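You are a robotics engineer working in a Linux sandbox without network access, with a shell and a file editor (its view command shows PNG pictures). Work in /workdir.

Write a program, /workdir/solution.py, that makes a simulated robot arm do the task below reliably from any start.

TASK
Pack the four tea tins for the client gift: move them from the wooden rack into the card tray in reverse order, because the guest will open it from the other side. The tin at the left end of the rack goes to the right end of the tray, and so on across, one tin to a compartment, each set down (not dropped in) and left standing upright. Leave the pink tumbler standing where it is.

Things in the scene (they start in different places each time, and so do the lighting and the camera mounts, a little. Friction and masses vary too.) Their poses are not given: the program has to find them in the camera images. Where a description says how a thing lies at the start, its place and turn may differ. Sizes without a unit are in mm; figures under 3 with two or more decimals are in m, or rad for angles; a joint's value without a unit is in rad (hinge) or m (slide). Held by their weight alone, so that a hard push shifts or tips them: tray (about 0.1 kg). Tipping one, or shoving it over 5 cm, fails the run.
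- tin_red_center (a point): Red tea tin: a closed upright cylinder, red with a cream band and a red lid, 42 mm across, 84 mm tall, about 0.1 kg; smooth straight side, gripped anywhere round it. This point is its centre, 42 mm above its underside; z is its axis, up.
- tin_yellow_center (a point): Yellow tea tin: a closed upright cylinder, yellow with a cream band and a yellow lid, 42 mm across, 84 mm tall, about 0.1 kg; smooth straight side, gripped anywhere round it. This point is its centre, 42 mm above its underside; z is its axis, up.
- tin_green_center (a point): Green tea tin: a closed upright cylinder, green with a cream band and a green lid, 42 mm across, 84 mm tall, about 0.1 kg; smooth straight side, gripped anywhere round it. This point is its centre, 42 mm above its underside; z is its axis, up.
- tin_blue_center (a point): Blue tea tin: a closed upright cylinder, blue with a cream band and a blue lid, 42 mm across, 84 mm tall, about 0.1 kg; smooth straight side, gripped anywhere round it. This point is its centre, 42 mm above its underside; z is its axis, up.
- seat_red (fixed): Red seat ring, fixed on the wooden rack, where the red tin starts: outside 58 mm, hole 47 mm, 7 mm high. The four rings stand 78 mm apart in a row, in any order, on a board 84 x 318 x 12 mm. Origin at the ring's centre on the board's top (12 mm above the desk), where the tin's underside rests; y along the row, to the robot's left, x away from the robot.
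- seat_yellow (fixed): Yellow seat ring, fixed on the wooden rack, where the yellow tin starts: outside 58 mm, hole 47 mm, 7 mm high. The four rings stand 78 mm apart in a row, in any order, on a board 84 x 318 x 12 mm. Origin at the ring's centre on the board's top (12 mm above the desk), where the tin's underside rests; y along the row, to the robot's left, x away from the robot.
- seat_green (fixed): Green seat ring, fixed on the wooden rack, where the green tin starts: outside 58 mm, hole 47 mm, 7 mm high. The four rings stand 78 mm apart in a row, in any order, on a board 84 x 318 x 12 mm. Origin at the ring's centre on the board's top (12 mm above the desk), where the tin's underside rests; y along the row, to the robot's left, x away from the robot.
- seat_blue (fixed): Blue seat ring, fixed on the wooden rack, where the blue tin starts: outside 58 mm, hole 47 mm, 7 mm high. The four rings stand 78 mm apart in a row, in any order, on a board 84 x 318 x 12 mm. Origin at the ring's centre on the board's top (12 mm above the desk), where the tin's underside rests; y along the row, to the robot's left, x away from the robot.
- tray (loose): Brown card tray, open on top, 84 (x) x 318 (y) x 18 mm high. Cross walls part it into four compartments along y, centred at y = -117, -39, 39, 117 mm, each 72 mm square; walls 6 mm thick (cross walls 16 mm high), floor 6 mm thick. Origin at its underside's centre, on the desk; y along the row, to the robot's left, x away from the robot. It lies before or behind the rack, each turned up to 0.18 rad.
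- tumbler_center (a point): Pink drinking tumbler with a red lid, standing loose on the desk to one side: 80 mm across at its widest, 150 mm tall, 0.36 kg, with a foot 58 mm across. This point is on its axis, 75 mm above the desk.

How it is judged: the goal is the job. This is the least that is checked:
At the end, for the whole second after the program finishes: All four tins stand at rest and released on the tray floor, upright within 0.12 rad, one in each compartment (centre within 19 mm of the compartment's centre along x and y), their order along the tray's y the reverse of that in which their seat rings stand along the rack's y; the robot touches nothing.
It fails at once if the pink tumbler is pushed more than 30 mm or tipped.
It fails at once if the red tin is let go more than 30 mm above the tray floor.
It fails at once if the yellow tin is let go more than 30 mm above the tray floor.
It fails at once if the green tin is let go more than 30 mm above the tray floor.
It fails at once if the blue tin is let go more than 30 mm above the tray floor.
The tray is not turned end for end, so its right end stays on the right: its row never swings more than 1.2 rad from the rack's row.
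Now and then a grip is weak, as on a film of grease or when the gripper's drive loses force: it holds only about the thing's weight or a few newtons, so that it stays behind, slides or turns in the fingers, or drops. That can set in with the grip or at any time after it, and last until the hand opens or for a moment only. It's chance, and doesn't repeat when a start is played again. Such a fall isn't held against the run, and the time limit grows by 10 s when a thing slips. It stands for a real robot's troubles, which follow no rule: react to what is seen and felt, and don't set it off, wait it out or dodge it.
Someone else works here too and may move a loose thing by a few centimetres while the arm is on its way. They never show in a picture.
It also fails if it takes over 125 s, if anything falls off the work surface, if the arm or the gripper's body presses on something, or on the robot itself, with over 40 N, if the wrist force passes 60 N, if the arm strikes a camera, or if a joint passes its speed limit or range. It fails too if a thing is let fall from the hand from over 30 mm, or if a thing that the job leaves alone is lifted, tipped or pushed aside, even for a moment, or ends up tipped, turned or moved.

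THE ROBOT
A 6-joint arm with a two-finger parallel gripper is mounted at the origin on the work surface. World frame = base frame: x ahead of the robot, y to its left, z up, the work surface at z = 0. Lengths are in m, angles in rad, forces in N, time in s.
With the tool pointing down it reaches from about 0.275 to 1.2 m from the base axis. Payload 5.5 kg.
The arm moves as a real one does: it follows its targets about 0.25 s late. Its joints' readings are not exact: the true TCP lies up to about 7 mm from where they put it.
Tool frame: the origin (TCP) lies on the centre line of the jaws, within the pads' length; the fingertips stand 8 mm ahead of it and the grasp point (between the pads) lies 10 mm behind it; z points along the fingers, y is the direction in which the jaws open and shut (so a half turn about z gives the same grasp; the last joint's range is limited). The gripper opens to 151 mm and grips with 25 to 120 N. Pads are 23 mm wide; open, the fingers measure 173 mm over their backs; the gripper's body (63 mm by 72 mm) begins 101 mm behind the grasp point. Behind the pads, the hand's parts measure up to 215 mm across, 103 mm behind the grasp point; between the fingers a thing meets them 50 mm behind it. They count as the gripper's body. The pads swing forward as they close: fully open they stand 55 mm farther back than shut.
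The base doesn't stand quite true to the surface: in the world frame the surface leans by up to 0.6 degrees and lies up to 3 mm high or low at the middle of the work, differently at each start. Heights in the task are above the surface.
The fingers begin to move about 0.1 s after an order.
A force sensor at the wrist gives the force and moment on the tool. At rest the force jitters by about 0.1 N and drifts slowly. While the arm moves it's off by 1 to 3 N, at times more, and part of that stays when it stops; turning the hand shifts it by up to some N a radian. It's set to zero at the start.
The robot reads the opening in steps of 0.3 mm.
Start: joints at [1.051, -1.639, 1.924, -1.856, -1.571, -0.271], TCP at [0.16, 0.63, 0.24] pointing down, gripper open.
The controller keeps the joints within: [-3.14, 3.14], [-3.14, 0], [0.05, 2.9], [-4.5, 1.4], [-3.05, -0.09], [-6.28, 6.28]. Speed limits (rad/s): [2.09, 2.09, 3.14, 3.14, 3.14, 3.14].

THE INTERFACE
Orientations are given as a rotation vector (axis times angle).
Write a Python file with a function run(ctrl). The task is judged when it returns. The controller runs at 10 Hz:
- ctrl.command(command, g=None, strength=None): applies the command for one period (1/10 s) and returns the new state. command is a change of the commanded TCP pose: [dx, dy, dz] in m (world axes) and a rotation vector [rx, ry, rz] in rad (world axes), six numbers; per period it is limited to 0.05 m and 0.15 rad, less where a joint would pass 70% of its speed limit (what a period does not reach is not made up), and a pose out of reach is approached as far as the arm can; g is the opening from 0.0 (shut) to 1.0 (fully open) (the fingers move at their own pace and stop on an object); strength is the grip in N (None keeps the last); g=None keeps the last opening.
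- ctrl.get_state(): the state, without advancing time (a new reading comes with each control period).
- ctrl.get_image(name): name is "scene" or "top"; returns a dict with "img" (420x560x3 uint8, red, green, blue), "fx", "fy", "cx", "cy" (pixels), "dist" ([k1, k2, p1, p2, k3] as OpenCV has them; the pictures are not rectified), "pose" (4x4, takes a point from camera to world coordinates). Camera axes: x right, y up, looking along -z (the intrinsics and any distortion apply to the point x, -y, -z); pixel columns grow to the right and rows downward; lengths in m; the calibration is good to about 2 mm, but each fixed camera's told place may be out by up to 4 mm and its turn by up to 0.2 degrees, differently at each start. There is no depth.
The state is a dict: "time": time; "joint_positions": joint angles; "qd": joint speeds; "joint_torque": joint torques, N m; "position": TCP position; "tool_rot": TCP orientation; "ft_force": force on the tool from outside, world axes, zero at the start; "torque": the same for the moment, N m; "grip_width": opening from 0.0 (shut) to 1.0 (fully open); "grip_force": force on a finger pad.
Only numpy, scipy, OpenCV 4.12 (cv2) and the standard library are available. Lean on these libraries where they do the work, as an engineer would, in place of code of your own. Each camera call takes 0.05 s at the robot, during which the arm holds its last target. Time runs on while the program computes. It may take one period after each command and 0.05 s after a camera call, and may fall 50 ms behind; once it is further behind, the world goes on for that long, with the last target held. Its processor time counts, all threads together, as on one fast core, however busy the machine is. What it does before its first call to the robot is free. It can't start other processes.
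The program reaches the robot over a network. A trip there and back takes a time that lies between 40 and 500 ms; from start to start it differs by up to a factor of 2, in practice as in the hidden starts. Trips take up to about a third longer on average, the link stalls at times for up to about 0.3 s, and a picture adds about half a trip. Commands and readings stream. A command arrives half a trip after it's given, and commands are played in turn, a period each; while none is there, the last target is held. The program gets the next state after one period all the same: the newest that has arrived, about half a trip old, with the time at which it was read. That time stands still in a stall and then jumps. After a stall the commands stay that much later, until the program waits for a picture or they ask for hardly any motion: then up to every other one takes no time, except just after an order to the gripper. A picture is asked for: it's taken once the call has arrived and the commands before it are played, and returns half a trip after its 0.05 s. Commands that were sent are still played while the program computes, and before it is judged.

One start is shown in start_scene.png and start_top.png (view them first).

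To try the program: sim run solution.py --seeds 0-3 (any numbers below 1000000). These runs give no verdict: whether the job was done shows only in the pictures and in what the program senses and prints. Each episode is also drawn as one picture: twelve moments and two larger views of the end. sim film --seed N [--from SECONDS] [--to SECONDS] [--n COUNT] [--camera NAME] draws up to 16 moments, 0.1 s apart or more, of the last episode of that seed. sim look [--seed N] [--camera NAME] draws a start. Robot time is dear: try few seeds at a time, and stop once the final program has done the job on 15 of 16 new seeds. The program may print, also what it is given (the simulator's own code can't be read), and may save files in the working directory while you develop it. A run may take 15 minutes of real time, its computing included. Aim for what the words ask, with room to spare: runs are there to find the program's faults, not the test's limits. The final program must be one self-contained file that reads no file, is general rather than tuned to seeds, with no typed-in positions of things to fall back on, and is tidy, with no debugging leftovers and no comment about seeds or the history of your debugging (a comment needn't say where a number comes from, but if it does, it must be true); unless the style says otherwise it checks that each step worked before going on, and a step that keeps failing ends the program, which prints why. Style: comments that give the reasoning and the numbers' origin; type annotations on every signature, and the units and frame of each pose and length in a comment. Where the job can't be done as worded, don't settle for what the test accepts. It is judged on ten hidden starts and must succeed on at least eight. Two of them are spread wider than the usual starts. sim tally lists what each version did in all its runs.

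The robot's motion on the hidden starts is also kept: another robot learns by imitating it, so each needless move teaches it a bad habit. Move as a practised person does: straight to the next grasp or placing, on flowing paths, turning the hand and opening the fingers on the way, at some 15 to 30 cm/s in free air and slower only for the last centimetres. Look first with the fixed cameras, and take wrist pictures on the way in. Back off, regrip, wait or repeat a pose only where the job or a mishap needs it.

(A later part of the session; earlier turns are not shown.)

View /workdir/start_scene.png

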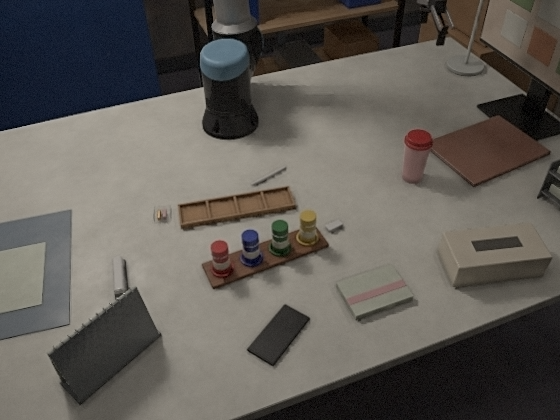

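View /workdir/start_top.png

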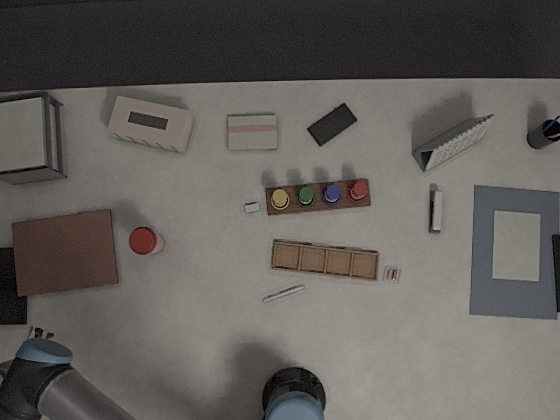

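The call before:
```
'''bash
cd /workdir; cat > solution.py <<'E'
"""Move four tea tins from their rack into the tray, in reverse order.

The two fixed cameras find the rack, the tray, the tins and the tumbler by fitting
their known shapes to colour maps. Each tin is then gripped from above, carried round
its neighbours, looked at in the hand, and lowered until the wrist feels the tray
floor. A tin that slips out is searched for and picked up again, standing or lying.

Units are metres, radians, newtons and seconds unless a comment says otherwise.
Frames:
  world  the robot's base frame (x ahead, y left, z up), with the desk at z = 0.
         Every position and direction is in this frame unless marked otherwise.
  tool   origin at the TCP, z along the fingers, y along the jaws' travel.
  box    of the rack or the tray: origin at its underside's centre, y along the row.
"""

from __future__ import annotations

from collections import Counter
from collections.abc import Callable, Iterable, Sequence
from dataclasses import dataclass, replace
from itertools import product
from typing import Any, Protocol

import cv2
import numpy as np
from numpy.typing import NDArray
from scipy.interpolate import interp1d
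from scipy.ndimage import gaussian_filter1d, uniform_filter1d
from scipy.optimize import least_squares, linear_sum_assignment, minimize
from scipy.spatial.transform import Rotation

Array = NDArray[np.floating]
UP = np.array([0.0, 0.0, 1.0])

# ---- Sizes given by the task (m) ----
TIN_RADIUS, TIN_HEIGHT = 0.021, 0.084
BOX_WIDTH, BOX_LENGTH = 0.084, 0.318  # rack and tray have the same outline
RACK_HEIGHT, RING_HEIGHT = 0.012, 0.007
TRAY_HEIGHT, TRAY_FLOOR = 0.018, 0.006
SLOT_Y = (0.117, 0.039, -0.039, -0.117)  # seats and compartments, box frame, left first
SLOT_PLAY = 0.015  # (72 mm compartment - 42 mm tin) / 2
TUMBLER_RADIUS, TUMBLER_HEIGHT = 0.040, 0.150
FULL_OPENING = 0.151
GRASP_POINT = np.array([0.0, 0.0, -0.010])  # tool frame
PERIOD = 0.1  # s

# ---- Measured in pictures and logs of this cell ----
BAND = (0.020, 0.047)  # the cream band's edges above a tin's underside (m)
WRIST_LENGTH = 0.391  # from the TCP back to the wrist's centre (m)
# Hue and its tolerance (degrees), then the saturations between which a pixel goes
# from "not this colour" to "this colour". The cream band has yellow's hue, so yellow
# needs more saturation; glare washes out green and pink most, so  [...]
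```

```text
['red', 'green', 'yellow', 'blue'] [45. 46.  0.] 0.16 0.018 0.028 True [1.5 0.6 8.5] [-0.2  0.7] [-1.7 -0. ] [ 0.8 -2.6] [ 0.1 -2.6] [8.4 8.1 7.1 8.4]
       1.19 [ 4.8 -2.3  5. ] 0.07 [ 2.5 -0.6  4.1] 0.08 [ 0.8 -3.2 -0.8] 0.10 [-0.2 -5.4  0.8] 0.12
['yellow', 'red', 'blue', 'green'] [43. 41.  0.] 0.12 0.014 0.024 True [-0.1  0.2  2.4] [ 1.6 -0.9] [ 4.2 -2.2] [ 0.8 -0.8] [ 3.3 -0.2] [6.3 6.  7.6 7.4]
       1.25 [-0.6  0.2 -2.4] 0.09 [ -0.2   2.9 -11.6] 3.00 [ 4.5 -2.5  4.3] 0.15 [-6.8  3.2 -9.1] 0.12
['green', 'red', 'blue', 'yellow'] [ 51. -45.   0.] 0.12 0.016 0.028 True [-0.  -0.2  9.5] [0. 0.] [ 1.7 -0.2] [ 1.  -0.7] [4.4 0.9] [8.1 8.4 8.9 7.3]
       1.02 [-4.   1.8 -4. ] 0.01 [ 3.2 -1.8  1.5] 0.12 [ 4.7 -0.7  2.1] 0.16 [ 1.2  1.  -3.2] 0.06
['green', 'blue', 'yellow', 'red'] [45. 46.  0.] 0.10 0.014 0.026 True [-0.2 -0.1 15.2] [-0.8  1.6] [-0.2  1.3] [ 2.4 -0.7] [2.7 0.2] [7.4 8.2 6.3 7.9]
       1.10 [-0.6  0.   0.1] 0.05 [ 3.5 -0.6  4.4] 0.16 [ 8.9 -1.1  0.2] 2.96 [-18.    8.4  -0.5] 0.66
['red', 'blue', 'yellow', 'green'] [55. 41.  0.] 0.11 0.014 0.026 True [ 2.9 -0.3  6.9] [-1.3  0.9] [-2.5  1. ] [-0.4 -0.9] [-2.   1.6] [7.3 8.6 6.9 8. ]
       0.98 [-5.2  6.6 -6.4] 0.12 [3.8 1.3 2.4] 0.19 [ 6.2 -1.2  4.5] 0.20 [-0.8  1.3  0.8] 0.05
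['blue', 'green', 'yellow', 'red'] [51. 43.  0.] 0.12 0.015 0.025 True [ 1.6 -0.3  0.5] [-2.4  0.7] [-3.1  1.2] [1.5 2.2] [-1.6 -0.1] [8.3 7.8 6.3 8.3]
       0.98 [2.6 2.3 3.2] 0.14 [-1.1  0.3  1.4] 0.03 [-11.7   6.1  -6.2] 0.38 [-0.1 -2.2  2. ] 0.08
['yellow', 'blue', 'red', 'green'] [51. 42.  0.] 0.10 0.014 0.024 True [ 2.  -0.1  7.2] [ 0.4 -0.4] [-0.2 -0.3] [2.3 0.3] [ 0.2 -1. ] [7.9 8.6 7.7 8.4]
       0.84 [ 1.5  0.4 -0.3] 0.12 [ 4.9 -0.6  3.8] 0.19 [10.1 -3.4  7.5] 0.21 [ 0.7 -0.6 -7.7] 3.13
['red', 'yellow', 'blue', 'green'] [ 44. -46.   0.] 0.11 0.015 0.026 True [ 1.1 -0.1  3.2] [-0.5  1.8] [-0.4  0.1] [-0.8 -0.1] [-0.4 -0.5] [8.4 6.8 6.9 5.6]
       1.09 [3.5 2.5 3.4] 0.11 [-2.1 -1.  -1.2] 0.01 [ 2.1 -1.3  2. ] 0.09 [-6.1  0.6 -4.6] 0.13
['red', 'yellow', 'green', 'blue'] [46. 47.  0.] 0.10 0.013 0.022 True [ 0.6 -0.8 -1.2] [ 1.2 -1.7] [ 1.9 -1.1] [-0.9 -1. ] [ 1.1 -0.6] [8.  7.2 7.5 8. ]
       0.92 [ 5.8 -0.5  2.6] 0.12 [ 0.7 -2.2 -0.5] 0.07 [-6.9 -0.6 -4.7] 0.12 [ 6.  -1.2  4.1] 0.11
['red', 'green', 'blue', 'yellow'] [ 47. -48.   0.] 0.10 0.013 0.021 True [ 0.7 -0.1  0.9] [ 2. -1.] [ 0.8 -1. ] [-1.4  0.5] [ 1.6 -0.1] [7.6 8.2 8.3 7.3]
       0.72 [ -5.8   7.8 -10.4] 0.17 [ -0.6   0.5 -10.4] 3.08 [ 4.3 -1.7  3.9] 0.18 [ 7.4 -1.   3.7] 0.19
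['blue', 'yellow', 'red', 'green'] [ 49. -46.   0.] 0.11 0.014 0.027 True [ 1.4 -0.5  8.7] [-2.9  1.5] [-2.2 -0.5] [-0.6  0.4] [-1. -0.] [6.  6.5 7.8 6.7]
       0.93 [1.1 0.8 4.8] 0.08 [-2.9  0.5 -0.7] 0.09 [ 2.2 -5.2  4.3] 0.14 [-0.8 -1.   0. ] 0.03
['blue', 'red', 'green', 'yellow'] [ 45. -42.   0.] 0.12 0.014 0.029 True [-0.  -0.4 -0.5] [-2.6  0.4] [-0.   0.2] [-2.2 -1. ] [ 1.4 -0.2] [8.5 8.1 7.9 7. ]
       0.94 [4.7 1.6 5.5] 0.15 [-7.7  3.8 -8.6] 0.05 [ 0.3 -0.4  4.5] 0.08 [ 0.3  1.2 -7.8] 3.07
['red', 'yellow', 'green', 'blue'] [49. 46.  0.] 0.11 0.014 0.022 True [ 1.  -0.   1.1] [-0.9  0.3] [-0.9 -0. ] [ 2.8 -1.4] [0.1 0.5] [8.6 7.2 7.7 8.5]
       0.82 [ 2.7 -1.4  3.1] 0.08 [ 0.2  2.1 -0.1] 0.13 [ 0.2  0.7 -2. ] 0.11 [4.3 0.7 2.5] 0.15
['red', 'yellow', 'green', 'blue'] [45. 41.  0.] 0.10 0.014 0.025 True [ 2.7 -0.2 -6.6] [ 1.2 -3.1] [ 0.3 -0.8] [-2.1 -0.5] [-3.5  0.7] [7.8 7.8 8.2 8.5]
       0.77 [2.9 2.3 3.2] 0.14 [-0.5  0.1 -0.8] 0.13 [-1.1 -0.8 -0.5] 0.12 [ 3.6 -2.8  6.2] 0.18
['red', 'green', 'yellow', 'blue'] [ 48. -46.   0.] 0.12 0.017 0.029 True [ 3.  -1.1 -1.8] [ 1.  -1.5] [-0.   0.7] [1.3 1. ] [-0.7 -0.6] [8.  8.1 7.7 8.7]
       0.86 [ 6.5 -1.6  3.5] 0.16 [ 0.5 -1.3  5.9] 0.15 [ 5.4 -1.1  3.6] 0.20 [-0.6 -0.5  0.2] 0.00
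['green', 'red', 'blue', 'yellow'] [ 53. -40.   0.] 0.11 0.014 0.022 True [ 1.6 -1.2  6.6] [-1.4 -1.5] [ 0.8 -1.6] [-0.5 -0.3] [ 2.6 -1.4] [7.7 8.3 8.7 7.5]
       0.87 [-0.7  3.  -0.8] 0.17 [ 4.  -2.1  1.7] 0.09 [ 0.8 -1.9 -0.1] 0.10 [ 2.3 -1.2 -1.2] 0.07
```

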